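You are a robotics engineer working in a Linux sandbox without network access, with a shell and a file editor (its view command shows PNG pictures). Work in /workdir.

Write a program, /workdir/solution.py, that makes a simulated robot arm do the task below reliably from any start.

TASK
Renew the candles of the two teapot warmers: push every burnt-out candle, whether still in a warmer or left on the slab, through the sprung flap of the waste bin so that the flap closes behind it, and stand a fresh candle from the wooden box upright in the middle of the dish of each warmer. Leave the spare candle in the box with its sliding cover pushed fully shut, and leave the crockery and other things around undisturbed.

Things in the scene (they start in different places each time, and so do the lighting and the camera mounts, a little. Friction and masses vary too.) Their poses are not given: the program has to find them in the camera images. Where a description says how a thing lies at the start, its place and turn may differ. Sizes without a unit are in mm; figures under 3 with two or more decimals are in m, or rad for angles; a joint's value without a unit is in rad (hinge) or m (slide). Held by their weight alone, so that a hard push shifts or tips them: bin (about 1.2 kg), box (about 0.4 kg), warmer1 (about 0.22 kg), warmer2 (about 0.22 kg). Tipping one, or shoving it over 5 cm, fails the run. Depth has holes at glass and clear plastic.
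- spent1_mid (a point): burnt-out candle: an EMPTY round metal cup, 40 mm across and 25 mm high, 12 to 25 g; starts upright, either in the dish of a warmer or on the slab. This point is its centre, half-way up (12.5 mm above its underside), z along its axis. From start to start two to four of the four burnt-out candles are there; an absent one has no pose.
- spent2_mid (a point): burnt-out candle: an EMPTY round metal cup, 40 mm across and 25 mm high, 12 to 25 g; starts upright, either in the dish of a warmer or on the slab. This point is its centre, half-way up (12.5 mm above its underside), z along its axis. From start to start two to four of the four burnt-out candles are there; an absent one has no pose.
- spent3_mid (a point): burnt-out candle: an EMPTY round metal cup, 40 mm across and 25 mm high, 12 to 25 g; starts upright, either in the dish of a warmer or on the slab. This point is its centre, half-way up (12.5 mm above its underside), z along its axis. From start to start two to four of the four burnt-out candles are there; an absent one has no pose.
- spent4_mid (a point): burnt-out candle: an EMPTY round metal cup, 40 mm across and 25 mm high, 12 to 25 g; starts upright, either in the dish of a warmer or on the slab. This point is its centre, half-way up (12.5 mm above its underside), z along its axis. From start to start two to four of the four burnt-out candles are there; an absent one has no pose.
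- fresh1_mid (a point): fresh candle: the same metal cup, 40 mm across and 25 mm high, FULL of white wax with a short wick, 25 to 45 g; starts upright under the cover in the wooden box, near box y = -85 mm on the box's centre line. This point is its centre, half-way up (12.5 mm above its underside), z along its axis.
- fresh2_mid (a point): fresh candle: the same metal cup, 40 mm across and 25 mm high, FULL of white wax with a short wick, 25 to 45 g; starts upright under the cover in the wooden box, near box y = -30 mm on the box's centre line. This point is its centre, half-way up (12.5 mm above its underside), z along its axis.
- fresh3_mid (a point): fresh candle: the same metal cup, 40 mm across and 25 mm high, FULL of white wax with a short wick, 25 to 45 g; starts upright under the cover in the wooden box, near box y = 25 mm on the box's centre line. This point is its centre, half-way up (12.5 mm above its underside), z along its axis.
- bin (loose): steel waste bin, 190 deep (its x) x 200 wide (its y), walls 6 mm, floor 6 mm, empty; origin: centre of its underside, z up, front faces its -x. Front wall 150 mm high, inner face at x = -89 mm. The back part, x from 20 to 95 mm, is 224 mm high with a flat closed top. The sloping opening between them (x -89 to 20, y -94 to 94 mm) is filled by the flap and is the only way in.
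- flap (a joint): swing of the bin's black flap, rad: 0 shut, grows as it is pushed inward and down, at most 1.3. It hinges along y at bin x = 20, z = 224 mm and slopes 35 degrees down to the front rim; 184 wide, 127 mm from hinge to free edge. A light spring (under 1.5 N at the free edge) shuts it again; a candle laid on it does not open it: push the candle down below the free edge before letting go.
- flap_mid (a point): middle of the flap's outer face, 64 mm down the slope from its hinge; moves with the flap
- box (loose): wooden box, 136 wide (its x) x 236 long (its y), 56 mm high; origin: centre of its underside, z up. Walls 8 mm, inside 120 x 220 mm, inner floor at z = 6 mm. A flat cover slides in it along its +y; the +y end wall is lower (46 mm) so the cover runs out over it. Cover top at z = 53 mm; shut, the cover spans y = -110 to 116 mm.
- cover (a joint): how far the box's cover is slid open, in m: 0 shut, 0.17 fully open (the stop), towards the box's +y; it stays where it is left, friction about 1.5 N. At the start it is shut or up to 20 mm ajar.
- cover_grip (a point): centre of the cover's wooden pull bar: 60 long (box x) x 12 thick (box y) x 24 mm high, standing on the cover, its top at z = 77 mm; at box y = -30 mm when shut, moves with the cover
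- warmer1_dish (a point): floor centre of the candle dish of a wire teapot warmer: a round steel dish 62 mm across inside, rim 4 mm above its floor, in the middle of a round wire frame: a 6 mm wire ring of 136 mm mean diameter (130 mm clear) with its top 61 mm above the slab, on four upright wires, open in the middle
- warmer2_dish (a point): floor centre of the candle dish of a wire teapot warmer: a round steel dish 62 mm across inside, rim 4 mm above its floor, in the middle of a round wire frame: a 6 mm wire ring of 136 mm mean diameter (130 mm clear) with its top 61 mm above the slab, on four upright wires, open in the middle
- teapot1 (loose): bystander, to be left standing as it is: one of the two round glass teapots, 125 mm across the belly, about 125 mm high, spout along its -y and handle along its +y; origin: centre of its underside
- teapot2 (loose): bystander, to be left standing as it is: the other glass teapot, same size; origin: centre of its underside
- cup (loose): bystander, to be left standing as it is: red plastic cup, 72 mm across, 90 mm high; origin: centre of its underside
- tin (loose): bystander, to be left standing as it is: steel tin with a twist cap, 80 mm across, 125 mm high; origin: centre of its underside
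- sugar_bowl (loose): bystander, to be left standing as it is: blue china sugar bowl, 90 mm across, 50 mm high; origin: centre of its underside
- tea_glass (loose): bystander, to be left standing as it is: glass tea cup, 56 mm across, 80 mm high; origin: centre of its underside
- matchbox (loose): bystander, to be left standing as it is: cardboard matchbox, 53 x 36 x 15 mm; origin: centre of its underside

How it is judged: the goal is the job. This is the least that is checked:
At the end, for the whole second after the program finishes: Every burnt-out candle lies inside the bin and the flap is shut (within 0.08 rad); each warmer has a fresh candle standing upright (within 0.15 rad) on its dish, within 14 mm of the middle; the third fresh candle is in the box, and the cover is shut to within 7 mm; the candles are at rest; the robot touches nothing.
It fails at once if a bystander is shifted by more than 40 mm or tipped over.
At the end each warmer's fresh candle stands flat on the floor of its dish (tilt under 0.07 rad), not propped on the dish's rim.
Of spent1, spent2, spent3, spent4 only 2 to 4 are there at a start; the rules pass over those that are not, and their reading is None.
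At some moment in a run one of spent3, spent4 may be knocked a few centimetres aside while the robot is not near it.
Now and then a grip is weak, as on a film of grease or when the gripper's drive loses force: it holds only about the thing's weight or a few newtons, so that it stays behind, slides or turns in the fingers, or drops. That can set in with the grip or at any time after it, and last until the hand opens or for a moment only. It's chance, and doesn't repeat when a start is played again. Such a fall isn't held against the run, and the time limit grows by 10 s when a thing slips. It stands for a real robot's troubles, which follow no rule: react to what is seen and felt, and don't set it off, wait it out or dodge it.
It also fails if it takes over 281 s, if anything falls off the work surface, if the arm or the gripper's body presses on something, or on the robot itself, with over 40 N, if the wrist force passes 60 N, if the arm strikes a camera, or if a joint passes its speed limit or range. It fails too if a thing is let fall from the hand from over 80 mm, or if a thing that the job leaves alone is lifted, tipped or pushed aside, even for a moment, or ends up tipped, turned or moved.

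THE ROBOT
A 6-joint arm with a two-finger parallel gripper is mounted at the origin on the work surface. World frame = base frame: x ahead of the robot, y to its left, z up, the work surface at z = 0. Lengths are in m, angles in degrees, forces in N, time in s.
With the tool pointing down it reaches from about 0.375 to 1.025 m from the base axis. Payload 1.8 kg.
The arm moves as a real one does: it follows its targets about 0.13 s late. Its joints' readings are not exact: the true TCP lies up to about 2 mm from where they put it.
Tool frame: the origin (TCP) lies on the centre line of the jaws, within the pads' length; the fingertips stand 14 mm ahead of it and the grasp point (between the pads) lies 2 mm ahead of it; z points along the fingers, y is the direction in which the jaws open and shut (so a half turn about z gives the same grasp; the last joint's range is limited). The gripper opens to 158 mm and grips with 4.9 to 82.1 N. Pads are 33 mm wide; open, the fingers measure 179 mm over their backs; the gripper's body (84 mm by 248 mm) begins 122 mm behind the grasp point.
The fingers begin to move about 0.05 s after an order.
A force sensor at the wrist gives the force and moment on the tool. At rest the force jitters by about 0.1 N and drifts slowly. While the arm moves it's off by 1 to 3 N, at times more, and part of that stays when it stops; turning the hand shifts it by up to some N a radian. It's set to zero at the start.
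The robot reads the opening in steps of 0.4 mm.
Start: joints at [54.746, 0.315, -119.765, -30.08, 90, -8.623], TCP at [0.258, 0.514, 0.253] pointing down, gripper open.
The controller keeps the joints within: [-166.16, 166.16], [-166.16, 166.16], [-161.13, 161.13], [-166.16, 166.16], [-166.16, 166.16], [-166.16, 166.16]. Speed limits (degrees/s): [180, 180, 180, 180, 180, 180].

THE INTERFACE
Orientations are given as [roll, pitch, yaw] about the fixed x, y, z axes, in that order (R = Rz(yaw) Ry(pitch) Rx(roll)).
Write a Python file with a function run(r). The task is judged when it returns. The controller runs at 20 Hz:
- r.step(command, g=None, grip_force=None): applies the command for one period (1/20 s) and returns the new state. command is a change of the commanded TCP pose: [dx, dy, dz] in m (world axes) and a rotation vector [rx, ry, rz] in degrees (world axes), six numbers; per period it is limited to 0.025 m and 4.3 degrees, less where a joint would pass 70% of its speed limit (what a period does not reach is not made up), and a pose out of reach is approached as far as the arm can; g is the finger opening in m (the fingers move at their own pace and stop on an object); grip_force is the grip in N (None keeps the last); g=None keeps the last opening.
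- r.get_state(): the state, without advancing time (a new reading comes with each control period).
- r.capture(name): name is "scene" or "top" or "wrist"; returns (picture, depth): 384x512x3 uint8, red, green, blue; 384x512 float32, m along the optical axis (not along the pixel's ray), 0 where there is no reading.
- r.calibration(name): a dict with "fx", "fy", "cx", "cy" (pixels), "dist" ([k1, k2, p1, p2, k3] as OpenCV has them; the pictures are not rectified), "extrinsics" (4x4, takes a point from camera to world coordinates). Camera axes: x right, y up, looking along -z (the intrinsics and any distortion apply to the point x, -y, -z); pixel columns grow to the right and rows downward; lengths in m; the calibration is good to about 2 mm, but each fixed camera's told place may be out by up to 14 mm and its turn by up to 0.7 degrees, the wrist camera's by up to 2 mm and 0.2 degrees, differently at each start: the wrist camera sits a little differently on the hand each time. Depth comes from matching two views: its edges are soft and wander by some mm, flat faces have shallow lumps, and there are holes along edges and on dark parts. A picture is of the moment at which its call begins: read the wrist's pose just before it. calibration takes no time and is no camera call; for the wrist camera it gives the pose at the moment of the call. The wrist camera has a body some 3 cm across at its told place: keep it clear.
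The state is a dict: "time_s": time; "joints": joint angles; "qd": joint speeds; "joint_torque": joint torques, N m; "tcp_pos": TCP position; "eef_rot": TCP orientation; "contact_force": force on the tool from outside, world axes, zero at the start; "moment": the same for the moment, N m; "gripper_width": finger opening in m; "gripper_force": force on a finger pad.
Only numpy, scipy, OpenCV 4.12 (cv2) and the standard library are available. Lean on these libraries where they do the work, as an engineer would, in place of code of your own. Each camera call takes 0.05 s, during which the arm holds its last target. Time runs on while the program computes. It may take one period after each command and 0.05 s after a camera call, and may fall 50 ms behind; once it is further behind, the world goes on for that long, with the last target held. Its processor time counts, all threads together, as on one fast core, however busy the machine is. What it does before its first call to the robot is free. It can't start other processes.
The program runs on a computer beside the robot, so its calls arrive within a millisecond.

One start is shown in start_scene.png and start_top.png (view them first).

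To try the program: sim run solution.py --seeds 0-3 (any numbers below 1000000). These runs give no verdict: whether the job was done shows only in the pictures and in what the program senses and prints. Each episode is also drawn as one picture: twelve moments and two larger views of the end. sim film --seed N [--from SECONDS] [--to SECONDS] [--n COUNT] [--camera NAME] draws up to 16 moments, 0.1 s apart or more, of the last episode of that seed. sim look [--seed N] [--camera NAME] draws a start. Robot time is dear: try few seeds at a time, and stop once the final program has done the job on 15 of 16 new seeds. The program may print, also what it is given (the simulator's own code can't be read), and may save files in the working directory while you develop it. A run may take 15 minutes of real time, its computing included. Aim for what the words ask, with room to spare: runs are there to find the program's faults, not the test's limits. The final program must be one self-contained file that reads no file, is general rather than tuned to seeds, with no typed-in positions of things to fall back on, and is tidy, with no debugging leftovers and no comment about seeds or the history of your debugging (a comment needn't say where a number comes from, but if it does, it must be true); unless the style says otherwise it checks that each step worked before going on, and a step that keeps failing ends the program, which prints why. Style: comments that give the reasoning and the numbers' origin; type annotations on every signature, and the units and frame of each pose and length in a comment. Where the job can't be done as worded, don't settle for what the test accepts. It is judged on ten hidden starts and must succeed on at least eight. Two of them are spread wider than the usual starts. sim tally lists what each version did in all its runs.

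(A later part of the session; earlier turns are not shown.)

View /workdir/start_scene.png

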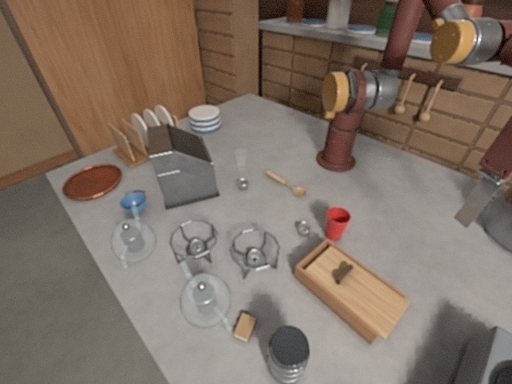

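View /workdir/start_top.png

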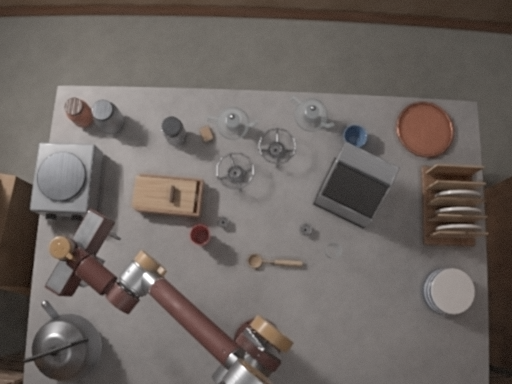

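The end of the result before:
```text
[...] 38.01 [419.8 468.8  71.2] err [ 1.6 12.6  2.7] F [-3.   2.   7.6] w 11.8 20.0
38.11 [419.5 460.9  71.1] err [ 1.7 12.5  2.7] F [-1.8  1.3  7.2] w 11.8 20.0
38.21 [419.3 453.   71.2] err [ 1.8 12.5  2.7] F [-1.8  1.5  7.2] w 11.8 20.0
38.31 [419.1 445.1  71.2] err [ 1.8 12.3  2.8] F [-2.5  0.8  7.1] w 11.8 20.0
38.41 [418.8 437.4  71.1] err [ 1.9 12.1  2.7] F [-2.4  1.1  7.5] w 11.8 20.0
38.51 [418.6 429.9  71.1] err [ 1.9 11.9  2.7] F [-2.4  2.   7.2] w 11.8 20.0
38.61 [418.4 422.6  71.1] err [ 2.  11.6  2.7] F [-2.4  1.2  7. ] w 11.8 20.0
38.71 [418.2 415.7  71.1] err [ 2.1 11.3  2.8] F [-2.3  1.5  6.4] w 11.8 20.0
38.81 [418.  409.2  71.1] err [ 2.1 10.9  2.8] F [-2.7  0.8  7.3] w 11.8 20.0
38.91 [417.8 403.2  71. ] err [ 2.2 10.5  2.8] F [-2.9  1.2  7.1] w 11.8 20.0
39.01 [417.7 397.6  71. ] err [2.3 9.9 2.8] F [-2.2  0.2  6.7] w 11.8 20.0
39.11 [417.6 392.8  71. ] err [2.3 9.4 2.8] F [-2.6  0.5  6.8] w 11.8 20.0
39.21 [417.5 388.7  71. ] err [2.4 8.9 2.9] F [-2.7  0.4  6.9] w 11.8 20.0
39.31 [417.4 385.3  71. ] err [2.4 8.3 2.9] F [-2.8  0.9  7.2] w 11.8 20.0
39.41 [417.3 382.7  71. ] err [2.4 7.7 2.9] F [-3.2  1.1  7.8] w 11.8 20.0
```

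```bash
cd /workdir && awk 'length>100' solution.py; wc -l solution.py; cat solution.py | sed -n 1,620p
```

```bash
cd /workdir && sed -n 620,1200p solution.py
```

```text
1188 solution.py
"""Renew the candles of two teapot warmers.

The wrist camera surveys the slab and looks again from straight above before each action: the
fixed cameras' depth is too coarse for a 25 mm cup. Burnt-out candles go through the bin's flap,
the box is opened, a fresh candle is stood in each warmer and the box is shut. Every step is
checked by touch or by sight and tried again if it did not work.

Conventions: lengths in m, angles in degrees, forces in N, times in s. Positions are in the world
frame (z = 0 on the slab) unless a comment names another. A "pose" is the TCP's
[x, y, z, yaw, tilt]: the tool points down, its x axis (the camera's side) heads along yaw, and a
positive tilt swings the fingertips towards that heading, about the jaws' axis.
"""
from dataclasses import dataclass
from typing import Any

import cv2
import numpy as np
from scipy import ndimage
from scipy.optimize import least_squares
from scipy.spatial.transform import Rotation
from scipy.stats import theilslopes

Array = np.ndarray

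# Sizes from the task description, m; box and bin figures are in their own frames.
CANDLE_RADIUS = 0.020
CANDLE_HEIGHT = 0.025
RING_RADIUS = 0.068            # centre line of a warmer's top wire
RING_TOP = 0.061
DISH_RADIUS = 0.031
BIN_HALF = np.array([0.095, 0.100])
BIN_TOP = 0.224
HINGE_X = 0.020
FLAP_SLOPE = np.tan(np.radians(35.0))
BOX_HALF = np.array([0.068, 0.118])
BOX_TOP = 0.056
BOX_FLOOR = 0.006
COVER_TOP = 0.053
BAR_SHUT_Y = -0.030
BAR_TOP = 0.077
BAR_HALF_THICKNESS = 0.006
GLASS_TOP = 0.125              # the teapots, the tallest glass
FINGERTIP = 0.014              # ahead of the TCP
BODY_FACE = 0.120              # behind the TCP

DISH_FLOOR = 0.0045            # m above the slab, measured in wrist depth pictures
TALL = 0.049                   # m: above a candle lying in the box (0.046), below the cover (0.053)

# Height maps: square cells over the arm's reach ahead of the base, indexed [x, y].
CELL = 0.002                           # m
MAP_ORIGIN = np.array([0.10, -0.80])   # m, world
MAP_SHAPE = (500, 800)


class Failure(Exception):
    """A step cannot be done; the message says why."""


# ---------------------------------------------------------------------------------- geometry

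def heading(angle: float) -> Array:
    """Horizontal unit vector at `angle` degrees from the world's x axis."""
    return np.array([np.cos(np.radians(angle)), np.sin(np.radians(angle))])


def bearing(xy: Array) -> float:
    """Direction of a horizontal vector, degrees from the world's x axis."""
    return float(np.degrees(np.arctan2(xy[1], xy[0])))


def distance(a: Array, b: Array) -> float:
    """Horizontal distance between two points, m."""
    return float(np.linalg.norm(a[:2] - b[:2]))


def nearest_turn(angle: float, reference: float, period: float = 360.0) -> float:
    """`angle` plus the multiple of `period` that brings it nearest to `reference`, degrees."""
    return reference + (angle - reference + period / 2) % period - period / 2


def tool_rotation(yaw: float, tilt: float) -> Rotation:
    """Tool-to-world rotation for a pose's yaw and tilt, degrees."""
    return Rotation.from_euler("xyz", [180.0, -tilt, yaw], degrees=True)


@dataclass
class Frame:
    """The frame of a thing standing on the slab."""
    xy: Array    # origin, m, world
    yaw: float   # its x axis, degrees from the world's

    def axes(self) -> Array:
        """Rows: the frame's x and y axes in the world."""
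        return np.array([heading(self.yaw), heading(self.yaw + 90.0)])

    def to_world(self, x: float, y: float) -> Array:
        """World xy of a point given in this frame, m."""
        return self.xy + np.array([x, y]) @ self.axes()

    def to_local(self, points: Array) -> Array:
        """This frame's xy of world points, m."""
        return (points[..., :2] - self.xy) @ self.axes().T


def cell_of(points: Array) -> tuple[Array, Array]:
    """Map indices of world points (m); points off the map fall on its border."""
    index = np.floor((points[..., :2] - MAP_ORIGIN) / CELL).astype(int)
    return np.clip(index[..., 0], 0, MAP_SHAPE[0] - 1), np.clip(index[..., 1], 0, MAP_SHAPE[1] - 1)


def cell_centres(mask: Array) -> Array:
    """World xy (m) of the cells set in a map mask."""
    return MAP_ORIGIN + (np.argwhere(mask) + 0.5) * CELL


def within(xy: Array, radius: float) -> Array:
    """Map mask of the cells within `radius` m of a world point."""
    row, column = cell_of(xy)
    mask = np.zeros(MAP_SHAPE, np.uint8)
    return cv2.circle(mask, (int(column), int(row)), round(radius / CELL), 1, cv2.FILLED) > 0


def footprint(frame: Frame, low: Array, high: Array) -> Array:
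    """Map mask of the rectangle between two corners given in `frame`, m."""
    corners = np.array([frame.to_world(x, y) for x, y in
                        (low, (high[0], low[1]), high, (low[0], high[1]))])
    polygon = np.stack(cell_of(corners)[::-1], -1).astype(np.int32)
    return cv2.fillConvexPoly(np.zeros(MAP_SHAPE, np.uint8), polygon, 1) > 0


def disc(radius: float) -> Array:
    """Round structuring element for maps; radius in m."""
    size = 2 * round(radius / CELL) + 1
    return cv2.getStructuringElement(cv2.MORPH_ELLIPSE, (size, size))


def morph(mask: Array, operation: int, radius: float) -> Array:
    """An OpenCV morphological operation on a map mask with a disc of `radius` m."""
    return cv2.morphologyEx(mask.astype(np.uint8), operation, disc(radius)) > 0


def height_map(points: Array) -> Array:
    """Highest point (m) in each cell; 0 where there is none."""
    heights = np.zeros(MAP_SHAPE, np.float32)
    np.maximum.at(heights, cell_of(points), points[:, 2].astype(np.float32))
    return heights


def clusters(points: Array, gap: float, least: int) -> list[Array]:
    """Indices of groups of at least `least` points lying more than about `gap` m apart in xy."""
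    cells = cell_of(points)
    mask = np.zeros(MAP_SHAPE, bool)
    mask[cells] = True
    labels = ndimage.label(morph(mask, cv2.MORPH_DILATE, gap / 2))[0][cells]
    return [np.flatnonzero(labels == k) for k in np.flatnonzero(np.bincount(labels) >= least)]


def fit_circle(xy: Array, radius: float, guess: Array) -> Array:
    """Centre (m, world) of the circle of known radius through the points, ignoring strays."""
    return least_squares(lambda c: np.linalg.norm(xy - c, axis=1) - radius, guess,
                         loss="cauchy", f_scale=0.002).x


def fit_plane(points: Array, band: float) -> Array:
    """[a, b, c] of z = a x + b y + c (m), refitted to the points within `band` m of it."""
    design = np.c_[points[:, :2], np.ones(len(points))]
    keep = np.ones(len(points), bool)
    for _ in range(3):
        plane = np.linalg.lstsq(design[keep], points[keep, 2], rcond=None)[0]
        keep = np.abs(design @ plane - points[:, 2]) < band
    return plane


def extent(values: Array) -> Array:
    """Lowest and highest value, without the outer 0.5 % that soft depth edges scatter."""
    return np.percentile(values, [0.5, 99.5])


# -------------------------------------------------------------------------------- perception

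class View:
    """One wrist picture as world points, with the hand cut out and the slab levelled to z = 0."""

    def __init__(self, state: dict[str, Any], calibration: dict[str, Any], picture: Array,
                 depth: Array) -> None:
        self.camera = np.asarray(calibration["extrinsics"])   # camera to world, m
        self.depth = depth                                    # m along the optical axis
        self.lens = np.array([[calibration["fx"], 0.0, calibration["cx"]],
                              [0.0, calibration["fy"], calibration["cy"]], [0.0, 0.0, 1.0]])
        rows, columns = np.indices(depth.shape, dtype=np.float32)
        pixels = np.stack([columns, rows], -1).reshape(-1, 1, 2)
        rays = cv2.undistortPoints(pixels, self.lens, np.asarray(calibration["dist"]))
        rays = rays.reshape(*depth.shape, 2)
        in_camera = np.stack([rays[..., 0], -rays[..., 1], -np.ones_like(depth)], -1)
        world = (in_camera * depth[..., None]) @ self.camera[:3, :3].T + self.camera[:3, 3]
        rotation = Rotation.from_euler("xyz", state["eef_rot"], degrees=True).as_matrix()
        tool = (world - state["tcp_pos"]) @ rotation          # m, tool frame
        valid = depth > 0

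        # The hand is whatever lies in a box round the fingers or behind the body's face; five
        # more pixels take in its blurred outline.
        fingers = ((np.abs(tool[..., 0]) < 0.03) & (tool[..., 2] < FINGERTIP + 0.012)
                   & (np.abs(tool[..., 1]) < state["gripper_width"] / 2 + 0.03))
        body = (tool[..., 2] < 0.015 - BODY_FACE) & (np.abs(tool[..., 0]) < 0.05)
        hand = cv2.morphologyEx((valid & (fingers | body)).astype(np.uint8), cv2.MORPH_OPEN,
                                np.ones((2, 2), np.uint8))
        self.hand = cv2.dilate(hand, np.ones((11, 11), np.uint8)) > 0
        # Glass leaves broad holes; those along edges are only two or three pixels wide.
        self.glass = cv2.morphologyEx((~valid).astype(np.uint8), cv2.MORPH_OPEN,
                                      np.ones((5, 5), np.uint8)) > 0

        # A pixel well behind its nearest neighbour and well before its farthest is a blend of
        # two surfaces and hangs in the air between them.
        block = np.ones((3, 3), np.uint8)
        nearest = cv2.erode(np.where(valid, depth, np.float32(9.0)), block)
        blend = (depth - nearest > 0.010) & (cv2.dilate(depth, block) - depth > 0.010)
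        keep = valid & ~self.hand & ~blend & (world[..., 2] > -0.02)
        # Within three pixels of something tall, what lies behind it reads too high.
        tall = (valid & (world[..., 2] > TALL)).astype(np.uint8)
        around = cv2.getStructuringElement(cv2.MORPH_ELLIPSE, (7, 7))
        self.fringe = cv2.dilate(tall, around)[keep] > 0
        self.points = world[keep]                             # m, world
        colours = picture[keep].astype(np.float32)

        # The slab is known to be z = 0, which takes out the camera's mounting error in height.
        slab = np.abs(self.points[:, 2]) < 0.008
        if slab.sum() < 2000:
            raise Failure("the wrist camera does not see the slab")
        plane = fit_plane(self.points[slab][::20], 0.002)
        self.points[:, 2] -= self.points[:, :2] @ plane[:2] + plane[2]
        # The slab is grey, so dividing by its colour takes out the colour of the light.
        self.colours = colours / np.median(colours[slab][::20], axis=0)
        self.heights = height_map(self.points)

    def sees(self, points: Array) -> tuple[Array, Array]:
        """For world points (m): which are seen to be free space, and which fall in a glass hole."""
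        local = (points - self.camera[:3, 3]) @ self.camera[:3, :3] * [1.0, -1.0, -1.0]
        # The lens distorts by under two pixels, which does not matter for an obstacle.
        pixel = local[:, :2] / np.maximum(local[:, 2:], 0.01) * np.diag(self.lens)[:2]
        column, row = np.rint(pixel + self.lens[:2, 2]).astype(int).T
        height, width = self.depth.shape
        shown = (row >= 0) & (row < height) & (column >= 0) & (column < width)
        at = np.clip(row, 0, height - 1), np.clip(column, 0, width - 1)
        shown &= ~self.hand[at]
        return shown & (self.depth[at] > local[:, 2]), shown & self.glass[at]


def find_glass(views: list[View]) -> Array:
    """World points (m) that may be glass: in a depth hole in some view and seen free in none."""
    spacing = 2 * CELL
    xy = MAP_ORIGIN + (np.indices(np.array(MAP_SHAPE) // 2).reshape(2, -1).T + 0.5) * spacing
    layers = []
    for level in np.linspace(0.025, GLASS_TOP, 6):
        points = np.c_[xy, np.full(len(xy), level)]
        in_hole = np.zeros(len(points), bool)
        for view in views:
            free, hole = view.sees(points - [0.0, 0.0, 0.010])   # the middle of a 20 mm layer
            points, in_hole = points[~free], (in_hole | hole)[~free]
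        layers.append(points[in_hole])
    return np.vstack(layers)


def find_warmers(points: Array) -> list[Array]:
    """World xy (m) of wire rings: a circle of points at ring height with nothing inside it."""
    heights = height_map(points)
    wire = morph(np.abs(heights - (RING_TOP - 0.005)) < 0.010, cv2.MORPH_DILATE, CELL)
    reach = round(RING_RADIUS / CELL) + 2
    radius = np.hypot(*(np.indices((2 * reach + 1,) * 2) - reach)) * CELL
    circle = (np.abs(radius - RING_RADIUS + 0.001) < CELL).astype(np.float32)
    inside = (radius < RING_RADIUS - 0.015).astype(np.float32)
    score = (cv2.filter2D(wire.astype(np.float32), -1, circle / circle.sum())
             - 2 * cv2.filter2D((heights > TALL).astype(np.float32), -1, inside / inside.sum()))
    wire_xy = points[np.abs(points[:, 2] - (RING_TOP - 0.004)) < 0.008, :2]
    centres = []
    while score.max() > 0.6:
        guess = cell_centres(score == score.max())[0]
        near = np.abs(np.linalg.norm(wire_xy - guess, axis=1) - RING_RADIUS) < 0.010
        centres.append(fit_circle(wire_xy[near], RING_RADIUS - 0.001, guess))
        score[within(guess, RING_RADIUS)] = 0.0
    return centres


def flap_height(x: Array) -> Array:
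    """Height (m) of the shut flap at bin x (m)."""
    return BIN_TOP - (HINGE_X - x) * FLAP_SLOPE


def find_bin(points: Array) -> Frame:
    """The bin's frame: the flap's plane gives its heading and x, the flat top its y."""
    high = points[(points[:, 2] > 0.165) & (points[:, 2] < BIN_TOP + 0.010)]
    for group in sorted(clusters(high, 0.004, 1500), key=len, reverse=True):
        part = high[group]
        top = part[part[:, 2] > BIN_TOP - 0.004]
        # The highest point of each cell well inside the outline leaves out the upright walls.
        heights = height_map(part)
        inner = morph(morph(heights > 0, cv2.MORPH_CLOSE, 0.004), cv2.MORPH_ERODE, 0.012)
        inner &= (heights > 0) & (heights < BIN_TOP - 0.012)
        if len(top) < 500 or inner.sum() < 300:
            continue
        plane = fit_plane(np.c_[cell_centres(inner), heights[inner]], 0.004)
        if abs(np.linalg.norm(plane[:2]) - FLAP_SLOPE) < 0.1:
            rough = Frame(np.zeros(2), bearing(plane[:2]))
            hinge = (BIN_TOP - plane[2]) / np.linalg.norm(plane[:2])
            middle = extent(rough.to_local(top)[:, 1]).mean()
            return Frame(rough.to_world(hinge - HINGE_X, middle), rough.yaw)
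    raise Failure("the bin with its flap shut is not to be seen")


def flap_is_clear(view: View, bin_frame: Frame) -> bool:
    """Whether the lower flap lies in its shut plane, with nothing on it or caught in it."""
    x, y = bin_frame.to_local(view.points).T
    on_flap = (x > -0.080) & (x < -0.020) & (np.abs(y) < 0.080) & (view.points[:, 2] > 0.08)
    if on_flap.sum() < 500:
        return False
    offset = view.points[on_flap, 2] - flap_height(x[on_flap])
    # A swing of 0.08 rad would lower this part of the flap by 8 mm.
    return bool(abs(np.median(offset)) < 0.006 and np.mean(offset > 0.012) < 0.01)
< truncated lines 319-338 >
...RPH_DILATE, 0.010)
    bar_level = points[(np.abs(points[:, 2] - BAR_TOP) < 0.006) & ~taller[cell_of(points)]]
    for group in clusters(level, 0.006, 2000):
        outline = cell_centres(height_map(level[group]) > 0)
        centre, size, angle = cv2.minAreaRect(outline.astype(np.float32))
        if abs(min(size) - 2 * BOX_HALF[0]) > 0.02 or max(size) < 2 * BOX_HALF[1] - 0.02:
            continue
        frame = Frame(np.array(centre), angle if size[0] < size[1] else angle + 90.0)
        local = frame.to_local(bar_level)
        bar = bar_level[(np.abs(local[:, 0]) < 0.04) & (np.abs(local[:, 1]) < max(size) / 2)]
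        if len(bar) < 30:
            continue
        # At the start the bar lies in the box's -y half; later the box has hardly turned.
        if expected is not None:
            frame.yaw = nearest_turn(frame.yaw, expected.frame.yaw, 180.0)
        elif np.median(frame.to_local(bar)[:, 1]) > 0:
            frame.yaw += 180.0
        frame = square_up(frame, outline)
        local = frame.to_local(outline)
        end = np.percentile(local[:, 1], 0.3)
        body = local[local[:, 1] < end + 2 * BOX_HALF[1] - 0.01]
        frame = Frame(frame.to_world(extent(body[:, 0]).mean(), end + BOX_HALF[1]), frame.yaw)
        return Box(frame, float(np.median(frame.to_local(bar)[:, 1])) - BAR_SHUT_Y)
    raise Failure("the wooden box is not to be seen")


def square_up(frame: Frame, outline: Array) -> Frame:
    """Turn a rough box frame to the line midway between the long sides of its outline (m)."""
    x, y = frame.to_local(outline).T
    strips = y.min() + np.arange(0.02, 2 * BOX_HALF[1] - 0.02, 0.01)
    pairs = [(start, x[(y >= start) & (y < start + 0.01)]) for start in strips]
    middles = np.array([(start, extent(across).mean()) for start, across in pairs if len(across)])
    slope = theilslopes(middles[:, 1], middles[:, 0])[0]
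    return Frame(frame.xy, frame.yaw - float(np.degrees(np.arctan(slope))))


@dataclass
class Candle:
    """A candle as one view shows it."""
    xy: Array      # centre, m, world
    floor: float   # m, height of what it rests on
    kind: str      # "empty" (upright), "lying", or "full", as any upturned candle also looks
    axis: float    # degrees from the world's x axis; meaningful for a lying candle only


def find_candles(view: View, floors: Array, wires: Array) -> list[Candle]:
    """Grey or white things of a candle's size and shape.

    `floors` maps the height (m) of what a candle would rest on; `wires` masks the cells under
    the warmers' rings, the only tall things that a candle can get beneath.
    """
    cells = cell_of(view.points)
    points = np.c_[view.points[:, :2], view.points[:, 2] - floors[cells]]   # z from the floor
    walls = morph((view.heights > TALL) & ~wires, cv2.MORPH_DILATE, 0.004)
    free = ~walls[cells] & ~view.fringe & ~is_wood(view.colours)
    candles = []
    # Each shape with the range of heights (m) its middle may have.
    for kind, finder, (low, high) in (("full", flat_tops, (0.019, 0.033)),
                                      ("lying", round_backs, (0.033, 0.046)),
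                                      ("empty", thin_rings, (0.0015, 0.008))):
        for centre, axis in finder(points[free]):
            middle = within(centre, 0.012)[cells] & ~view.fringe
            if middle.sum() < 15:
                continue
            colour = np.median(view.colours[middle], axis=0)
            if colour.max() < 1.25 * colour.min() and low < np.median(points[middle, 2]) < high:
                candles.append(Candle(centre, float(floors[cell_of(centre)]), kind, axis))
                free &= ~within(centre, CANDLE_RADIUS + 0.004)[cells]
    return candles


def flat_tops(points: Array) -> list[tuple[Array, float]]:
    """Centres (m, world) of flat discs at a candle's height, each with a nominal axis of 0."""
    lid = points[(points[:, 2] > CANDLE_HEIGHT - 0.005) & (points[:, 2] < CANDLE_HEIGHT + 0.007)]
    # Closing bridges the strip a wire hides; shrinking by 12 mm parts a disc from its neighbours.
    flat = morph(height_map(lid) > 0, cv2.MORPH_CLOSE, 0.008)
    cores = cell_centres(morph(flat, cv2.MORPH_ERODE, 0.012))
    return [(cores[group].mean(axis=0), 0.0) for group in clusters(cores, 0.004, 4)
            if np.ptp(cores[group], axis=0).max() < 0.026]


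def round_backs(points: Array) -> list[tuple[Array, float]]:
    """Centres (m, world) and axes (degrees) of candles lying on their side."""
    # The part above 33 mm is 30 mm across the axis and 25 mm along it, less the blur.
    back = points[points[:, 2] > CANDLE_HEIGHT + 0.008]
    found = []
    for group in clusters(back, 0.004, 40):
        centre, size, _ = cv2.minAreaRect(back[group, :2].astype(np.float32))
        if min(size) > 0.014 and max(size) < 0.040:
            near = points[(np.linalg.norm(points[:, :2] - centre, axis=1) < 0.018)
                          & (points[:, 2] > CANDLE_HEIGHT + 0.005)]
            axis = ridge_direction(near[:, :2] - centre, near[:, 2])
            found.append((np.array(centre, float), axis))
    return found


def thin_rings(points: Array) -> list[tuple[Array, float]]:
    """Centres (m, world) of empty cups, each with a nominal axis of 0.

    Depth blurs the thin wall to a ridge only 5 to 20 mm above the cup's floor, with gaps in it.
    """
    radius = CANDLE_RADIUS - 0.001
    heights = height_map(points)
    middle = disc(0.010).astype(np.float32)
    floor = (cv2.filter2D(heights, -1, middle)
             / np.maximum(cv2.filter2D((heights > 0).astype(np.float32), -1, middle), 1.0))
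    crests = cv2.dilate(heights, disc(0.004))
    votes = np.zeros(MAP_SHAPE, int)
    for angle in np.arange(0.0, 360.0, 30.0):
        wall = np.roll(crests, np.rint(radius / CELL * heading(angle)).astype(int), (0, 1)) - floor
        votes += (wall > 0.0035) & (wall < CANDLE_HEIGHT)
    peaks = cell_centres((votes >= 10) & (floor < 0.008))
    found = []
    for group in clusters(peaks, 0.008, 3):
        guess = peaks[group].mean(axis=0)
        wall = points[(np.abs(np.linalg.norm(points[:, :2] - guess, axis=1) - radius) < 0.007)
                      & (points[:, 2] > 0.007)]
        if len(wall) > 30:
            found.append((fit_circle(wall[:, :2], radius, guess), 0.0))
    return found


def ridge_direction(xy: Array, z: Array) -> float:
    """Direction (degrees) in which a fitted quadric z(x, y) is flattest; lengths in m."""
    x, y = xy.T
    k = np.linalg.lstsq(np.c_[x * x, x * y, y * y, x, y, np.ones(len(x))], z, rcond=None)[0]
    return bearing(np.linalg.eigh([[2 * k[0], k[1]], [k[1], 2 * k[2]]])[1][:, 1])


# ---------------------------------------------------------------------------- grasp planning

TIP_HEIGHT = 0.0095   # m, fingertips above a candle's underside: 4 mm of dish rim, and room to err
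WIDE = 0.062          # m, jaws round a candle: 11 mm to spare on each side
NARROW = 0.050        # m, where a neighbour leaves no room for that
MAX_TWIST = 135.0     # degrees of yaw off the arm's bearing; the last joint stops at 166
REACH = (0.38, 1.0)   # m from the base axis, tool pointing down; just inside the stated reach


def hand_points(opening: float) -> Array:
    """Points on the fingers, the body and the camera, m, tool frame; `opening` in m."""
    # Measured in wrist pictures: a finger is 10.5 mm thick at its pad and 17 mm further up.
    fingers = [(x, side * (opening / 2 + back), z)
               for z in np.linspace(FINGERTIP, -BODY_FACE, 12)
               for back in (0.0, 0.0105 if z > -0.03 else 0.017)
               for side in (-1, 1) for x in np.linspace(-0.0165, 0.0165, 5)]
    body = [(x, y, z) for z in (-BODY_FACE, -BODY_FACE - 0.08)
            for x in np.linspace(-0.042, 0.042, 7) for y in np.linspace(-0.124, 0.124, 21)]
    # The camera's calibration puts it near (0.071, -0.013, -0.213); its body is 30 mm across.
    camera = [(0.071 + x, -0.013 + y, -0.195) for x in (-0.02, 0.02) for y in (-0.02, 0.02)]
    return np.array(fingers + body + camera)


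def yaw_choices(xy: Array, axis: float = 0.0, step: float = 10.0) -> Array:
    """Yaws (degrees) the wrist can take over a world point, `step` apart and including `axis`."""
    yaws = nearest_turn(axis, bearing(xy), step) + np.arange(-180.0, 181.0, step)
    return yaws[np.abs(yaws - bearing(xy)) <= MAX_TWIST]


def plan_hand(xy: Array, floor: float, obstacles: Array, yaws: Array, tilts: tuple[float, ...],
              present_yaw: float) -> tuple[Array, float]:
    """Pose and jaw opening (m) round a candle at `xy` on `floor` (m) that best clear `obstacles`.

    The obstacles are a height map, so a pose that is clear can be reached from straight above.
    """
    reach, step = round(0.28 / CELL), 0.005
    row, column = cell_of(xy)
    corner = np.array([max(row - reach, 0), max(column - reach, 0)])
    patch = obstacles[corner[0]:row + reach, corner[1]:column + reach]
    last = np.array(patch.shape) - 1
    # Layer k: horizontal distance (m) to anything higher than that layer's level.
    levels = np.arange(floor + 0.006, BIN_TOP + 0.02, step)
    room = CELL * np.array([cv2.distanceTransform((patch <= level).astype(np.uint8), cv2.DIST_L2, 5)
                            for level in levels])
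    options = []
    for opening in (WIDE, NARROW):
        hand = hand_points(opening)
        weight = np.where(hand[:, 2] > -BODY_FACE, 1.0, 0.5)   # the body gets twice the room
        for tilt in tilts:
            # Tilting lowers one corner of the 33 mm wide fingertips.
            lean = np.radians(abs(tilt))
            z = floor + TIP_HEIGHT + FINGERTIP * np.cos(lean) + 0.0165 * np.sin(lean)
            for yaw in yaws:
                rotation = tool_rotation(yaw, tilt)
                axis = rotation.apply([0.0, 0.0, 1.0])
                tcp = np.r_[xy - 0.008 * axis[:2], z]
                # Reach is a matter of where the wrist is: tilting gets at a candle near the base.
                wrist = tcp - 0.35 * axis
                if not REACH[0] < np.linalg.norm(wrist[:2]) < REACH[1]:
                    continue
                points = tcp + rotation.apply(hand)
                cells = np.clip(np.stack(cell_of(points), -1) - corner, 0, last)
                layer = np.clip((points[:, 2] - 0.008 - levels[0]) // step, 0, len(levels) - 1)
                clearance = np.min(room[layer.astype(int), cells[:, 0], cells[:, 1]] * weight)
                # Beyond 15 mm more room is worth nothing; a plain, short move is worth a little.
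                score = (min(clearance, 0.015) - 0.0004 * abs(tilt) - 0.4 * (WIDE - opening)
                         - 0.00001 * abs(yaw - present_yaw))
                if clearance > 0.001:
                    options.append((score, np.r_[tcp, yaw, tilt], opening))
    if not options:
        raise Failure(f"there is no room for the hand at {np.round(xy, 3)}")
    return max(options, key=lambda option: option[0])[1:]


# ------------------------------------------------------------------------------------ motion

RATE = 20.0            # control periods per second
FAST = 0.40            # m/s at the peak of a free move; the controller allows 0.5
CAREFUL = 0.12         # m/s among things
PROBING = 0.055        # m/s for fingers going down between things: at 0.1 a hit passes 60 N
CREEP = 0.02           # m/s towards contact, so that the 0.13 s lag overshoots under 3 mm
TURN_SPEED = 75.0      # degrees/s at the peak; the controller allows 86
BUMP = 12.0            # N: well above the sensor's error in motion, well below the 40 N allowed
SNAG = 7.0             # N: the same for slow moves among things
TOUCH = 3.0            # N: at a creep the sensor errs by under 1 N
GRIP = 20.0            # N, some forty times a candle's weight
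PRESS_GAIN = 2e-5      # m per period for each N of force error; contact is some 10 N/mm stiff


def smoothstep(seconds: float) -> Array:
    """The share of a move done after each period, starting and ending at rest."""
    t = np.linspace(0.0, 1.0, int(np.ceil(seconds * RATE)) + 1)[1:]
    return t * t * (3 - 2 * t)


class Arm:
    """Straight, force-guarded moves of the TCP, the jaws and the wrist camera."""

    def __init__(self, robot: Any) -> None:
        self.robot = robot
        self.state = robot.get_state()
        self.opening = self.state["gripper_width"]   # m, as ordered
        self.take_reading()

    def take_reading(self) -> None:
        """Take the measured pose as the commanded one, so that errors do not add up."""
        roll_pitch_yaw = self.state["eef_rot"]
        self.rotation = Rotation.from_euler("xyz", roll_pitch_yaw, degrees=True)
        position = np.array(self.state["tcp_pos"])
        self.pose = np.r_[position, nearest_turn(roll_pitch_yaw[2], bearing(position)),
                          -roll_pitch_yaw[1]]

    def send(self, pose: Array) -> None:
        """Command a pose for one period."""
        rotation = tool_rotation(*pose[3:])
        turn = (rotation * self.rotation.inv()).as_rotvec(degrees=True)
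        self.state = self.robot.step(np.r_[pose[:3] - self.pose[:3], turn], self.opening, GRIP)
        self.pose, self.rotation = pose.copy(), rotation

    def wait(self, seconds: float) -> None:
        """Hold the commanded pose."""
        for _ in range(round(seconds * RATE)):
            self.send(self.pose)

    def settle(self) -> None:
        """Wait until the TCP moves under 0.3 mm in 0.1 s, but at most 1.5 s."""
        self.wait(0.2)
        for _ in range(13):
            before = np.array(self.state["tcp_pos"])
            self.wait(0.1)
            if np.linalg.norm(self.state["tcp_pos"] - before) < 0.0003:
                break

    def move(self, goal: Array, speed: float, limit: float = BUMP) -> bool:
        """Go straight to a pose at `speed` m/s; stop with False if the force changes `limit` N."""
        start, rest = self.pose.copy(), np.array(self.state["contact_force"])
        span = np.linalg.norm(goal[:3] - start[:3])
        # A smoothstep peaks at 1.5 times its mean speed; the last term keeps it under 1.5 m/s^2.
        seconds = max(1.5 * span / speed, 1.5 * np.linalg.norm(goal[3:] - start[3:]) / TURN_SPEED,
                      2.0 * np.sqrt(span), 0.1)
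        trail = [start] * 3
        for share in smoothstep(seconds):
            self.send(start + (goal - start) * share)
            trail.append(self.pose)
            if np.linalg.norm(self.state["contact_force"] - rest) > limit:
                # The arm is about three periods behind its target: take those back.
                for pose in trail[-2:-5:-1]:
                    self.send(pose)
                return False
        return True

    def yield_to(self, xy: Array, rest: Array, force: float) -> Array:
        """One period towards `xy` (m), giving way in z so as to press down with `force` N.

        Forces count from the reading `rest`; returns the one now felt, N, world axes.
```

```text
        Forces count from the reading `rest`; returns the one now felt, N, world axes.
        """
        lift = PRESS_GAIN * (self.state["contact_force"][2] - rest[2] - force)
        self.send(np.r_[xy, self.pose[2] + lift, self.pose[3:]])
        return self.state["contact_force"] - rest

    def touch_down(self, lowest: float) -> None:
        """Creep down until something is felt or the TCP is at `lowest` m, and stop pressing.

        A loaded arm would lurch by some mm when the jaws let go.
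        """
        self.settle()
        rest = np.array(self.state["contact_force"])
        self.move(self.at_height(lowest), CREEP, TOUCH)
        for _ in range(round(1.5 * RATE)):
            if self.yield_to(self.pose[:2], rest, -TOUCH)[2] < 1.0:
                break
        self.settle()

    def slide_pressing(self, goal: Array, speed: float, force: float) -> None:
        """Press down with `force` N while going to a world xy (m) at `speed` m/s."""
        rest, start = np.array(self.state["contact_force"]), self.pose[:2].copy()
        way = (goal[:2] - start) / distance(goal, start)
        if any(self.yield_to(start, rest, force)[2] > 0.8 * force for _ in range(round(4 * RATE))):
            path = start + np.outer(smoothstep(max(1.5 * distance(start, goal) / speed, 0.5)),
                                    goal[:2] - start)
            # Under this load the arm stops some mm short: creep on until it is measured there.
            beyond = goal[:2] + np.outer(np.arange(0.0, 0.008, CREEP / 2 / RATE), way)
            for xy in np.vstack([path, beyond]):
                felt = self.yield_to(xy, rest, force)
                if -felt[:2] @ way > BUMP or (goal[:2] - self.state["tcp_pos"][:2]) @ way < 0.0005:
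                    break
        # Fingertips opening under load would drag what they press on, so unload first. The arm's
        # shortfall shrinks with the load: take it out of the command in step, or the hand runs on.
        here = np.array(self.state["tcp_pos"][:2])
        shortfall = self.pose[:2] - here
        for _ in range(round(2.0 * RATE)):
            load = self.state["contact_force"][2] - rest[2]
            self.yield_to(here + shortfall * np.clip(load / force, 0.0, 1.0), rest, -TOUCH)
            if load < 0.0:
                break

    def move_freely(self, goal: Array, speed: float = FAST) -> None:
        """A move that should touch nothing."""
        if not self.move(goal, speed):
            raise Failure(f"the hand ran into something at {np.round(self.pose[:3], 3)}")

    def at_height(self, z: float) -> Array:
        """The commanded pose with the TCP at height `z`, m."""
        return np.r_[self.pose[:2], z, self.pose[3:]]

    def set_jaws(self, opening: float) -> float:
        """Move the jaws, wait until they stop, and return their opening; both in m."""
        self.opening = opening
        self.wait(0.2)
        for _ in range(20):
            before = self.state["gripper_width"]
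            self.wait(0.1)
            if abs(self.state["gripper_width"] - before) < 0.0005:
                break
        return self.state["gripper_width"]

    def holds_candle(self) -> bool:
        """Whether the closing jaws are kept apart by a candle: 40 mm across, 25 mm end to end."""
        return 0.022 < self.state["gripper_width"] < 0.049

    def camera_offset(self) -> Array:
        """The wrist camera's place, m, tool frame."""
        camera = np.asarray(self.robot.calibration("wrist")["extrinsics"])[:3, 3]
        state = self.robot.get_state()
        rotation = Rotation.from_euler("xyz", state["eef_rot"], degrees=True)
        return rotation.inv().apply(camera - state["tcp_pos"])

    def look(self) -> View:
        """Come to rest and take a wrist picture."""
        self.settle()
        self.take_reading()
        state, calibration = self.robot.get_state(), self.robot.calibration("wrist")
        return View(state, calibration, *self.robot.capture("wrist"))


# --------------------------------------------------------------------------------------- job

SURVEY_HEIGHT = 0.33   # m, TCP: the camera sees about 1 x 0.6 m of slab
# TCP stations over the arm's reach: (m from the base axis, bearing, yaw off it in degrees).
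SURVEY = ((0.44, 36.0, 0.0), (0.62, 28.0, 0.0), (0.64, 0.0, 0.0), (0.62, -30.0, 0.0),
          (0.44, -38.0, 0.0), (0.40, 0.0, 0.0))
# With the hand turned sideways the camera sees in to the base, and has other blind spots.
SWEEP = tuple((0.45, angle, -90.0) for angle in (-32.0, -8.0, 16.0, 40.0))
CRUISE = 0.135         # m, TCP: a held candle passes over anything lower than LANDMARK
NEAREST_LOOK = 0.35    # m from the base axis: at CRUISE the elbow then stays within its range
LANDMARK = 0.075       # m: taller things are kept in a map; lower ones are seen in each close look
STRAY = 0.09           # m: how far a candle is sought from where it was; knocks move it some cm
TRIES = 4              # per step, before the program gives up
COVER_OPEN = 0.161     # m, just short of the stop at 0.170, so that the box is not dragged
HOLD_DOWN = 10.0       # N on the cover: with the box's own 5 N, three times the hold on the slab
# The way into the bin, as TCP (x, z) in m, bin frame. The hand stays upright: a finger leaning
# towards the hinge wedges against the flap's edge on the way out. At the release point the body
# is 12 mm above the sloping walls, the flap's edge 11 mm above the candle and the fall 67 mm.
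BIN_FRONT = (-0.165, 0.205)  # coming from here, a candle is never high above the sloping flap
BIN_ENTRY = (-0.050, 0.225)
BIN_RELEASE = (-0.050, 0.096)
BIN_EXIT = (-0.034, 0.135)   # swings the flap wider, so that its edge slides off the fingers
BIN_LANES = (-0.030, 0.030, -0.010, 0.010)   # m, bin y: spreads the candles so that none pile up


class Job:
    """The task's steps, and what is known of the scene."""

    def __init__(self, robot: Any) -> None:
        self.arm = Arm(robot)
        self.camera_offset = self.arm.camera_offset()
        # Nothing is known yet, so the first moves stay above the bin, the tallest thing there is.
        self.skyline = np.zeros(MAP_SHAPE, np.float32)
        self.arm.move_freely(self.arm.at_height(SURVEY_HEIGHT))
        views = self.survey(SURVEY)
        self.bin = find_bin(np.vstack([view.points for view in views]))
        views.append(self.look_at_bin())
        self.bin = find_bin(views[-1].points)
        points = np.vstack([view.points for view in views])
        self.box = find_box(points, np.vstack([view.colours for view in views]), None)
        self.warmers = find_warmers(points)[:2]   # m, world xy of the dishes
        if len(self.warmers) < 2:
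            raise Failure("the two warmers are not to be seen")
        heights = cv2.medianBlur(height_map(points), 3)
        heights[footprint(self.box.frame, -BOX_HALF, BOX_HALF)] = 0.0   # its pull bar will move
        self.landmarks = np.where(heights > LANDMARK, heights, np.float32(0.0))
        self.glass = find_glass(views)
        self.skyline = np.maximum(self.landmarks, height_map(self.glass))
        self.burnt_out = self.loose_candles(views)   # m, world xy, as first seen
        self.binned = 0
        self.fresh_count = 3                         # less any that have been lost for good
        self.untouched: list[Array] = []             # m, world xy of fresh candles never lifted

    def say(self, message: str) -> None:
        """Report progress."""
        print(f"{self.arm.state['time_s']:6.1f} s  {message}")

    # ---- getting about and looking

    def obstacles(self, view: View) -> Array:
        """Height map (m) of tall things and glass, with all that a close view adds or rules out."""
        glass = self.glass[~view.sees(self.glass - [0.0, 0.0, 0.010])[0]]
        return np.maximum.reduce([self.landmarks, view.heights,
                                  cv2.dilate(height_map(glass), disc(2 * CELL))])

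    def safe_height(self, start: Array, end: Array) -> float:
        """TCP height (m) at which hand and candle clear everything between two poses."""
        ends = [(int(column), int(row)) for row, column in (cell_of(start), cell_of(end))]
        # Round a candle the fingers stay within 55 mm of the TCP. At CRUISE the body is 30 mm
        # above the bin, but tilting lowers its edge by 1.2 mm a degree.
        lane = cv2.line(np.zeros(MAP_SHAPE, np.uint8), *ends, 1, 2 * round(0.065 / CELL)) > 0
        return max(CRUISE + 0.0012 * max(abs(start[4]), abs(end[4])),
                   float(self.skyline[lane].max()) + 0.05)

    def travel(self, goal: Array) -> None:
        """Go up, across and down to a pose in free space."""
        arm = self.arm
        safe = self.safe_height(arm.pose, goal)
        if arm.pose[2] < safe - 0.003:
            arm.move_freely(arm.at_height(safe))
        arm.move_freely(np.r_[goal[:2], max(goal[2], safe), goal[3:]])
        if goal[2] < safe:
            arm.move_freely(goal)

    def survey(self, stations: tuple[tuple[float, float, float], ...]) -> list[View]:
        """Views from the given stations, taken with the jaws shut, when they hide least."""
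        self.arm.opening = 0.0
        poses = [np.r_[radius * heading(angle), SURVEY_HEIGHT, angle + twist, 0.0]
                 for radius, angle, twist in stations]
        if distance(poses[-1], self.arm.pose) < distance(poses[0], self.arm.pose):
            poses.reverse()
        views = []
        for pose in poses:
            self.travel(pose)
            views.append(self.arm.look())
        return views

    def look_from_above(self, xy: Array, yaws: Array, height: float = CRUISE) -> View:
        """A view with the camera plumb over a world point (m), where soft edges shift nothing.

        The hand takes one of `yaws` (degrees) and keeps its TCP at least `height` m up.
        """
        options = []
        for yaw in yaws:
            plumb = xy - tool_rotation(yaw, 0.0).apply(self.camera_offset)[:2]
            tcp = np.clip(np.linalg.norm(plumb), NEAREST_LOOK, REACH[1]) * heading(bearing(plumb))
            pose = np.r_[tcp, height, yaw, 0.0]
            pose[2] = max(height, self.safe_height(pose, pose))
            # Near and plumb is best; 1 mm of either is worth a turn of one degree.
            cost = 1000 * (pose[2] + distance(tcp, plumb)) + abs(yaw - self.arm.pose[3])
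            options.append((cost, pose))
        self.travel(min(options, key=lambda option: option[0])[1])
        return self.arm.look()

    def candles_in(self, view: View) -> list[Candle]:
        """The candles a view shows on the slab, in the warmers and in the box."""
        floors = np.zeros(MAP_SHAPE, np.float32)
        floors[footprint(self.box.frame, -BOX_HALF, BOX_HALF)] = BOX_FLOOR
        wires = np.zeros(MAP_SHAPE, bool)
        for warmer in self.warmers:
            floors[within(warmer, DISH_RADIUS + 0.003)] = DISH_FLOOR
            wires |= within(warmer, RING_RADIUS + 0.012)
        return find_candles(view, floors, wires)

    def in_box(self, xy: Array) -> bool:
        """Whether a world point lies within the box's walls."""
        return bool(np.all(np.abs(self.box.frame.to_local(xy)) < BOX_HALF))

    def loose_candles(self, views: list[View]) -> list[Array]:
        """World xy (m) of the candles outside the box, each from the view most nearly above it."""
        sightings = [(distance(candle.xy, view.camera[:3, 3]), candle.xy)
                     for view in views for candle in self.candles_in(view)]
        places: list[Array] = []
        for offset, xy in sorted(sightings, key=lambda sighting: sighting[0]):
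            # Seen from far aside, the smear behind a warmer's wires can pass for a cup.
            if (offset < 0.35 and not self.in_box(xy)
                    and all(distance(xy, place) > 0.03 for place in places)):
                places.append(xy)
        return places

    def inspect(self, xy: Array, radius: float) -> tuple[View, Candle | None]:
        """Look closely for the candle nearest a world point, up to `radius` m from it."""
        for _ in range(2):
            view = self.look_from_above(xy, yaw_choices(xy))
            for k, warmer in enumerate(self.warmers):
                if distance(warmer, xy) < 0.10:
                    rings = [c for c in find_warmers(view.points) if distance(c, warmer) < 0.05]
                    self.warmers[k] = rings[0] if rings else warmer
            near = [c for c in self.candles_in(view) if distance(c.xy, xy) < radius]
            candle = min(near, key=lambda c: distance(c.xy, xy), default=None)
            if candle is None or distance(candle.xy, xy) < 0.025:
                break
            xy = candle.xy   # it has moved: look again from above its new place
        return view, candle

    # ---- handling a candle

    def pick(self, candle: Candle, view: View) -> Array | None:
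        """Lift a candle; return the gripping pose, counted from the candle's foot, or None."""
        arm = self.arm
        obstacles = self.obstacles(view)
        obstacles[within(candle.xy, CANDLE_RADIUS + 0.007) & (obstacles < TALL)] = 0.0
        yaws = yaw_choices(candle.xy, candle.axis, 90.0 if candle.kind == "lying" else 10.0)
        pose, opening = plan_hand(candle.xy, candle.floor, obstacles, yaws,
                                  (0.0, -15.0, 15.0, -30.0, 30.0), arm.pose[3])
        arm.opening = opening
        above = np.r_[pose[:2], self.safe_height(pose, pose), pose[3:]]
        self.travel(above)
        arm.settle()
        if arm.move(pose, PROBING, SNAG):
            arm.settle()
            arm.set_jaws(0.0)
        if arm.opening > 0.0 or not arm.holds_candle():
            arm.set_jaws(opening)
            arm.move_freely(above, CAREFUL)
            self.say("the jaws did not get round the candle")
            return None
        grip = np.r_[pose[:2] - candle.xy, arm.state["tcp_pos"][2] - candle.floor, pose[3:]]
        arm.move_freely(above, CAREFUL)
        arm.settle()
        if not arm.holds_candle():
            self.say("the candle slipped on being lifted")
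            return None
        return grip

    def draw_out(self, candle: Candle, view: View, warmer: Array) -> None:
        """Bring a candle out from under the ring of the warmer at a world point (m).

        The shut fingers push it outwards as far as the ring lets them, which leaves it 80 mm from
        the middle; then the jaws take it by its outer half and carry it clear.
        """
        arm = self.arm
        self.say("a candle is under a warmer's ring: drawing it out")
        radius = distance(candle.xy, warmer)
        outward = (candle.xy - warmer) / radius
        obstacles = self.obstacles(view)
        obstacles[within(candle.xy, CANDLE_RADIUS + 0.010) & (obstacles < TALL)] = 0.0
        # Distances of the TCP from the middle, m: the pads reach 16.5 mm to either side of it and
        # the wire spans 63 to 71 mm.
        behind, rake_end, grasp, clear = radius - 0.042, 0.043, max(radius, 0.090), 0.112
        pose, _ = plan_hand(warmer + clear * outward, DISH_FLOOR, obstacles,
                            yaw_choices(warmer, bearing(outward), 180.0), (0.0,), arm.pose[3])
        # Each stroke: jaws before and during it, from, to, and how far it rises to avoid scraping.
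        strokes = [(0.010, 0.010, behind, rake_end, 0.0)] if behind < rake_end - 0.004 else []
        for jaws, stroke_jaws, start, end, hop in strokes + [(NARROW, 0.0, grasp, clear, 0.008)]:
            arm.opening = jaws
            self.travel(np.r_[warmer + start * outward, CRUISE, pose[3:]])
            arm.settle()
            if arm.move(arm.at_height(pose[2]), PROBING, SNAG):
                arm.set_jaws(stroke_jaws)
                arm.move(arm.at_height(pose[2] + hop), PROBING, SNAG)
                arm.move(np.r_[warmer + end * outward, arm.pose[2:]], 2 * CREEP, SNAG)
                arm.touch_down(pose[2])
                arm.set_jaws(jaws)
            arm.move_freely(arm.at_height(CRUISE), CAREFUL)

    def lift(self, candle: Candle, view: View) -> Array | None:
        """Pick a candle up wherever it lies, trying again if need be; None if it gets away."""
        for _ in range(TRIES):
            warmer = min(self.warmers, key=lambda xy: distance(xy, candle.xy))
            # Off the dish, but not yet clear of the wire overhead.
            if 0.043 < distance(warmer, candle.xy) < RING_RADIUS + CANDLE_RADIUS + 0.006:
                self.draw_out(candle, view, warmer)
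            elif (grip := self.pick(candle, view)) is not None:
                return grip
            view, candle = self.inspect(candle.xy, STRAY)
            if candle is None:
                return None
        raise Failure(f"the candle at {np.round(candle.xy, 3)} cannot be picked up")

    def put_down(self, xy: Array, floor: float, obstacles: Array, grip: Array) -> None:
        """Stand the held candle at a world point on `floor` (m); `grip` is what `pick` gave."""
        arm = self.arm
        pose, opening = plan_hand(xy, floor, obstacles, yaw_choices(xy), (grip[4],), arm.pose[3])
        above = np.r_[pose[:2], self.safe_height(pose, pose), pose[3:]]
        self.travel(above)
        arm.settle()
        if not arm.holds_candle():
            self.say("the candle slipped on the way")
            return
        # It may have slid down the pads by up to 15 mm, so feel for the floor from above that.
        if arm.move(arm.at_height(floor + grip[2] + 0.018), CAREFUL, SNAG):
            arm.touch_down(floor + grip[2] - 0.004)
        arm.set_jaws(opening)
        arm.move_freely(above, CAREFUL)

    # ---- the bin

    def bin_pose(self, station: tuple[float, float], lane: float) -> Array:
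        """Pose at a station's bin x and z and at bin y = `lane` (all m), jaws along the hinge."""
        yaw = nearest_turn(self.bin.yaw, bearing(self.bin.xy))
        return np.r_[self.bin.to_world(station[0], lane), station[1], yaw, 0.0]

    def look_at_bin(self) -> View:
        """A view of the whole bin from above, with the fingertips 35 mm higher than its top."""
        yaw = nearest_turn(self.bin.yaw, bearing(self.bin.xy))
        return self.look_from_above(self.bin.to_world(-0.02, 0.0), np.array([yaw]), 0.275)

    def push_through_flap(self, lane: float) -> bool:
        """One stroke at bin y = `lane` (m); True if a candle was let go below the flap's edge."""
        arm = self.arm
        arrived = arm.move(self.bin_pose(BIN_RELEASE, lane), CAREFUL)
        arm.settle()
        delivered = arrived and arm.holds_candle()
        if delivered:
            arm.set_jaws(WIDE)
        if arrived:
            arm.move(self.bin_pose(BIN_EXIT, lane), CAREFUL)
        arm.move_freely(self.bin_pose(BIN_ENTRY, lane), 2 * CAREFUL)
        return delivered

    def see_flap_shut(self) -> None:
        """Check that the flap is shut with nothing on it, and measure the bin again."""
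        lanes = [0.0, -0.065, 0.065]   # m, bin y
        while not flap_is_clear(view := self.look_at_bin(), self.bin):
            if not lanes:
                raise Failure("the flap does not shut")
            # A candle left on the flap slides in when bare fingers hold the flap open beside it.
            self.say("the flap is not shut and clear: working it")
            self.arm.set_jaws(0.0)
            self.travel(self.bin_pose(BIN_ENTRY, lanes[-1]))
            self.push_through_flap(lanes.pop())
        self.bin = find_bin(view.points)

    def discard(self) -> None:
        """Put the held candle in the bin; one lost on the way is left to the next search."""
        arm = self.arm
        lane = BIN_LANES[self.binned % len(BIN_LANES)]
        self.travel(self.bin_pose(BIN_FRONT, np.clip(self.bin.to_local(arm.pose)[1], -0.08, 0.08)))
        arm.move_freely(self.bin_pose(BIN_ENTRY, lane))
        for _ in range(TRIES):
            if not arm.holds_candle():
                self.say("the candle slipped on the way")
                break
            if self.push_through_flap(lane):
                self.binned += 1
                self.say("a burnt-out candle is in the bin")
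                break
        else:
            raise Failure("the candle will not go through the flap")
        self.see_flap_shut()

    def bin_candles_at(self, places: list[Array]) -> list[Array]:
        """Bin the candles at or near these world points; return where there were any (m)."""
        found = []
        # The dishes come first: drawing a candle out from under a ring needs an empty dish.
        for xy in sorted(places, key=lambda place: min(distance(place, w) for w in self.warmers)):
            view, candle = self.inspect(xy, STRAY)
            if candle is not None:
                found.append(candle.xy)
                if self.lift(candle, view) is not None:
                    self.discard()
        return found

    def clear_burnt_out(self) -> int:
        """Bin every candle outside the box until a search finds no more; return how many exist."""
        found = self.bin_candles_at(self.burnt_out)
        # A candle knocked during the survey is listed at both its places, but counts once.
        count = len(found) + sum(all(distance(listed, xy) > STRAY for xy in found)
                                 for listed in self.burnt_out)
        for _ in range(TRIES):
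            if self.bin_candles_at(self.loose_candles(self.survey(SWEEP))):
                continue
            if (self.binned >= count
                    or not self.bin_candles_at(self.loose_candles(self.survey(SURVEY)))):
                return count
        raise Failure("a burnt-out candle keeps staying out of the bin")

    # ---- the box

    def box_yaw(self) -> float:
        """The tool yaw (degrees) that has the jaws open along the box's length."""
        return nearest_turn(self.box.frame.yaw, bearing(self.box.frame.xy), 180.0)

    def look_at_box(self) -> View:
        """Measure the box and its cover again; from 0.19 m it fits the picture when open."""
        view = self.look_from_above(self.box.frame.to_world(0.0, BAR_SHUT_Y),
                                    np.array([self.box_yaw()]), 0.19)
        self.box = find_box(view.points, view.colours, self.box)
        return view

    def slide_cover(self, target: float, overrun: float, tolerance: float) -> None:
        """Slide the cover to within `tolerance` of `target`, aiming `overrun` beyond it; all m.

        The slab holds the box hardly more firmly than the box holds its cover, so the hand presses
        down on the cover all the way: that adds to the first friction and not to the second.
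        """
        arm = self.arm
        straddle = 2 * BAR_HALF_THICKNESS + 0.022   # m: 11 mm to spare on each side of the bar
        z = COVER_TOP + FINGERTIP                   # m, world: TCP with the fingertips on the cover
        arm.opening = straddle
        self.look_at_box()
        way = np.sign(target - self.box.opening)
        for _ in range(TRIES):
            start, end = (self.box.frame.to_world(0.0, BAR_SHUT_Y + y)   # m, world xy of the bar
                          for y in (self.box.opening, target + way * overrun))
            self.travel(np.r_[start, CRUISE, self.box_yaw(), 0.0])
            arm.settle()
            if arm.move(arm.at_height(z + 0.007), PROBING, SNAG):
                # With the fingertips on the cover the pressure does not depend on the grip.
                arm.touch_down(z - 0.005)
                if abs(arm.set_jaws(0.0) - 2 * BAR_HALF_THICKNESS) < 0.004:
                    arm.slide_pressing(end, 0.08, HOLD_DOWN)
                arm.set_jaws(straddle)
            arm.move(arm.at_height(CRUISE), CAREFUL, 2 * HOLD_DOWN + BUMP)
            before = self.box.frame.xy
            self.look_at_box()
            shift = distance(before, self.box.frame.xy)
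            self.say(f"the cover is {self.box.opening * 1000:.0f} mm open; "
                     f"the box moved {shift * 1000:.0f} mm")
            if (target - self.box.opening) * way < tolerance:
                return
            if shift > 0.020:
                raise Failure("the box slides along with its cover")
        raise Failure(f"the cover does not slide to {target * 1000:.0f} mm")

    def candles_in_box(self) -> tuple[View, list[Candle]]:
        """A view of the open box and the candles in it, the one with most room round it first."""
        view = self.look_at_box()
        # m, world: the middle of the gap, which starts at the end wall, box y = -0.110.
        middle = self.box.frame.to_world(0.0, self.box.opening / 2 - 0.110)
        candles = [candle for candle in self.candles_in(view) if self.in_box(candle.xy)]
        return view, sorted(candles, key=lambda candle: distance(candle.xy, middle))

    def put_away(self, candle: Candle, view: View) -> None:
        """Bin an empty cup, or make a fallen fresh candle the spare.

        The camera cannot tell wax from a cup's bright underside, so a fresh candle that has fallen
        is not trusted to be the right way up.
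        """
        if candle.kind == "empty":
            if self.lift(candle, view) is not None:
                self.discard()
            return
        self.say("a fresh candle has fallen: it goes back into the box")
        box_view, others = self.candles_in_box()
        # Three places on the box's centre line (m, box y), clear of the end wall and the cover.
        spots = [self.box.frame.to_world(0.0, y) for y in (-0.030, -0.078, 0.020)]
        spot = max(spots, key=lambda xy: min([distance(xy, c.xy) for c in others], default=1.0))
        grip = self.lift(candle, view)
        if grip is not None:
            self.put_down(spot, BOX_FLOOR, self.obstacles(box_view), grip)

    def fetch_stray(self, served: list[Array]) -> bool:
        """Put away a candle outside the box and the `served` warmers (world xy, m), if any."""
        for stations in (SWEEP, SURVEY):
            for xy in self.loose_candles(self.survey(stations)):
                if all(distance(xy, warmer) > 0.015 for warmer in served):
                    view, candle = self.inspect(xy, 0.04)
                    if candle is not None:
                        self.put_away(candle, view)
                        return True
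        return False

    def take_stock(self, served: list[Array]) -> tuple[View, list[Candle]]:
        """As `candles_in_box`, after fetching back any that is neither there nor in `served`."""
        view, candles = self.candles_in_box()
        for _ in range(TRIES):
            if len(candles) + len(served) >= self.fresh_count:
                break
            if not self.fetch_stray(served):
                self.say("a fresh candle is not to be found")
                self.fresh_count -= 1
            view, candles = self.candles_in_box()
        return view, candles

    def take_fresh(self, served: list[Array]) -> Array | None:
        """Lift a fresh candle out of the box, as `pick`; `served` as in `take_stock`."""
        view, candles = self.take_stock(served)
        standing = [candle for candle in candles if candle.kind == "full"]
        if not standing:
            raise Failure("there is no upright fresh candle left in the box")
        # One that has not left its place is sure to be wax side up.
        candle = max(standing, key=lambda c: any(distance(c.xy, p) < 0.01 for p in self.untouched))
        grip = self.pick(candle, view)
        if grip is not None:
            self.untouched = [xy for xy in self.untouched if distance(xy, candle.xy) > 0.01]
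        return grip

    # ---- the warmers

    def serve(self, k: int) -> None:
        """Stand a fresh candle in the middle of warmer `k`, and see that it stands there."""
        for _ in range(2 * TRIES):
            view, candle = self.inspect(self.warmers[k], RING_RADIUS)
            dish = self.warmers[k]
            if candle is None:
                grip = self.take_fresh(self.warmers[:k])
            elif candle.kind != "full" or distance(candle.xy, dish) > 0.025:
                self.put_away(candle, view)
                continue
            elif distance(candle.xy, dish) > 0.006:
                self.say("the fresh candle is off the middle: setting it again")
                grip = self.pick(candle, view)
            else:
                # The rim is 11 mm from a centred candle, so this one stands flat on the floor.
                self.say(f"a fresh candle stands {distance(candle.xy, dish) * 1000:.1f} mm "
                         f"from the middle of warmer {k + 1}")
                return
            if grip is not None:
                obstacles = self.obstacles(view)
                obstacles[within(dish, RING_RADIUS - 0.012) & (obstacles < TALL)] = 0.0
                self.put_down(dish, DISH_FLOOR, obstacles, grip)
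        raise Failure(f"no fresh candle will stand in warmer {k + 1}")

    def do(self) -> None:
        """The whole job. Burnt-out candles go first, so that any found later is a fresh one."""
        burnt_out_count = self.clear_burnt_out()
        self.slide_cover(COVER_OPEN, 0.0, 0.010)
        self.untouched = [candle.xy for candle in self.candles_in_box()[1]]
        for k in range(2):
            self.serve(k)
        spare = self.take_stock(self.warmers)[1]
        # The box creeps a few mm with its cover, so aim that much past shut.
        self.slide_cover(0.0, 0.004, 0.003)
        if not spare:
            raise Failure("the spare candle is not in the box")
        if self.binned < burnt_out_count:
            raise Failure("a burnt-out candle is unaccounted for: in the bin, or out of sight")
        self.say("done")


def run(r: Any) -> None:
    """Entry point: do the job on robot `r`, or print why it cannot be done."""
    try:
        Job(r).do()
    except Failure as failure:
        print(f"stopped: {failure}")
```

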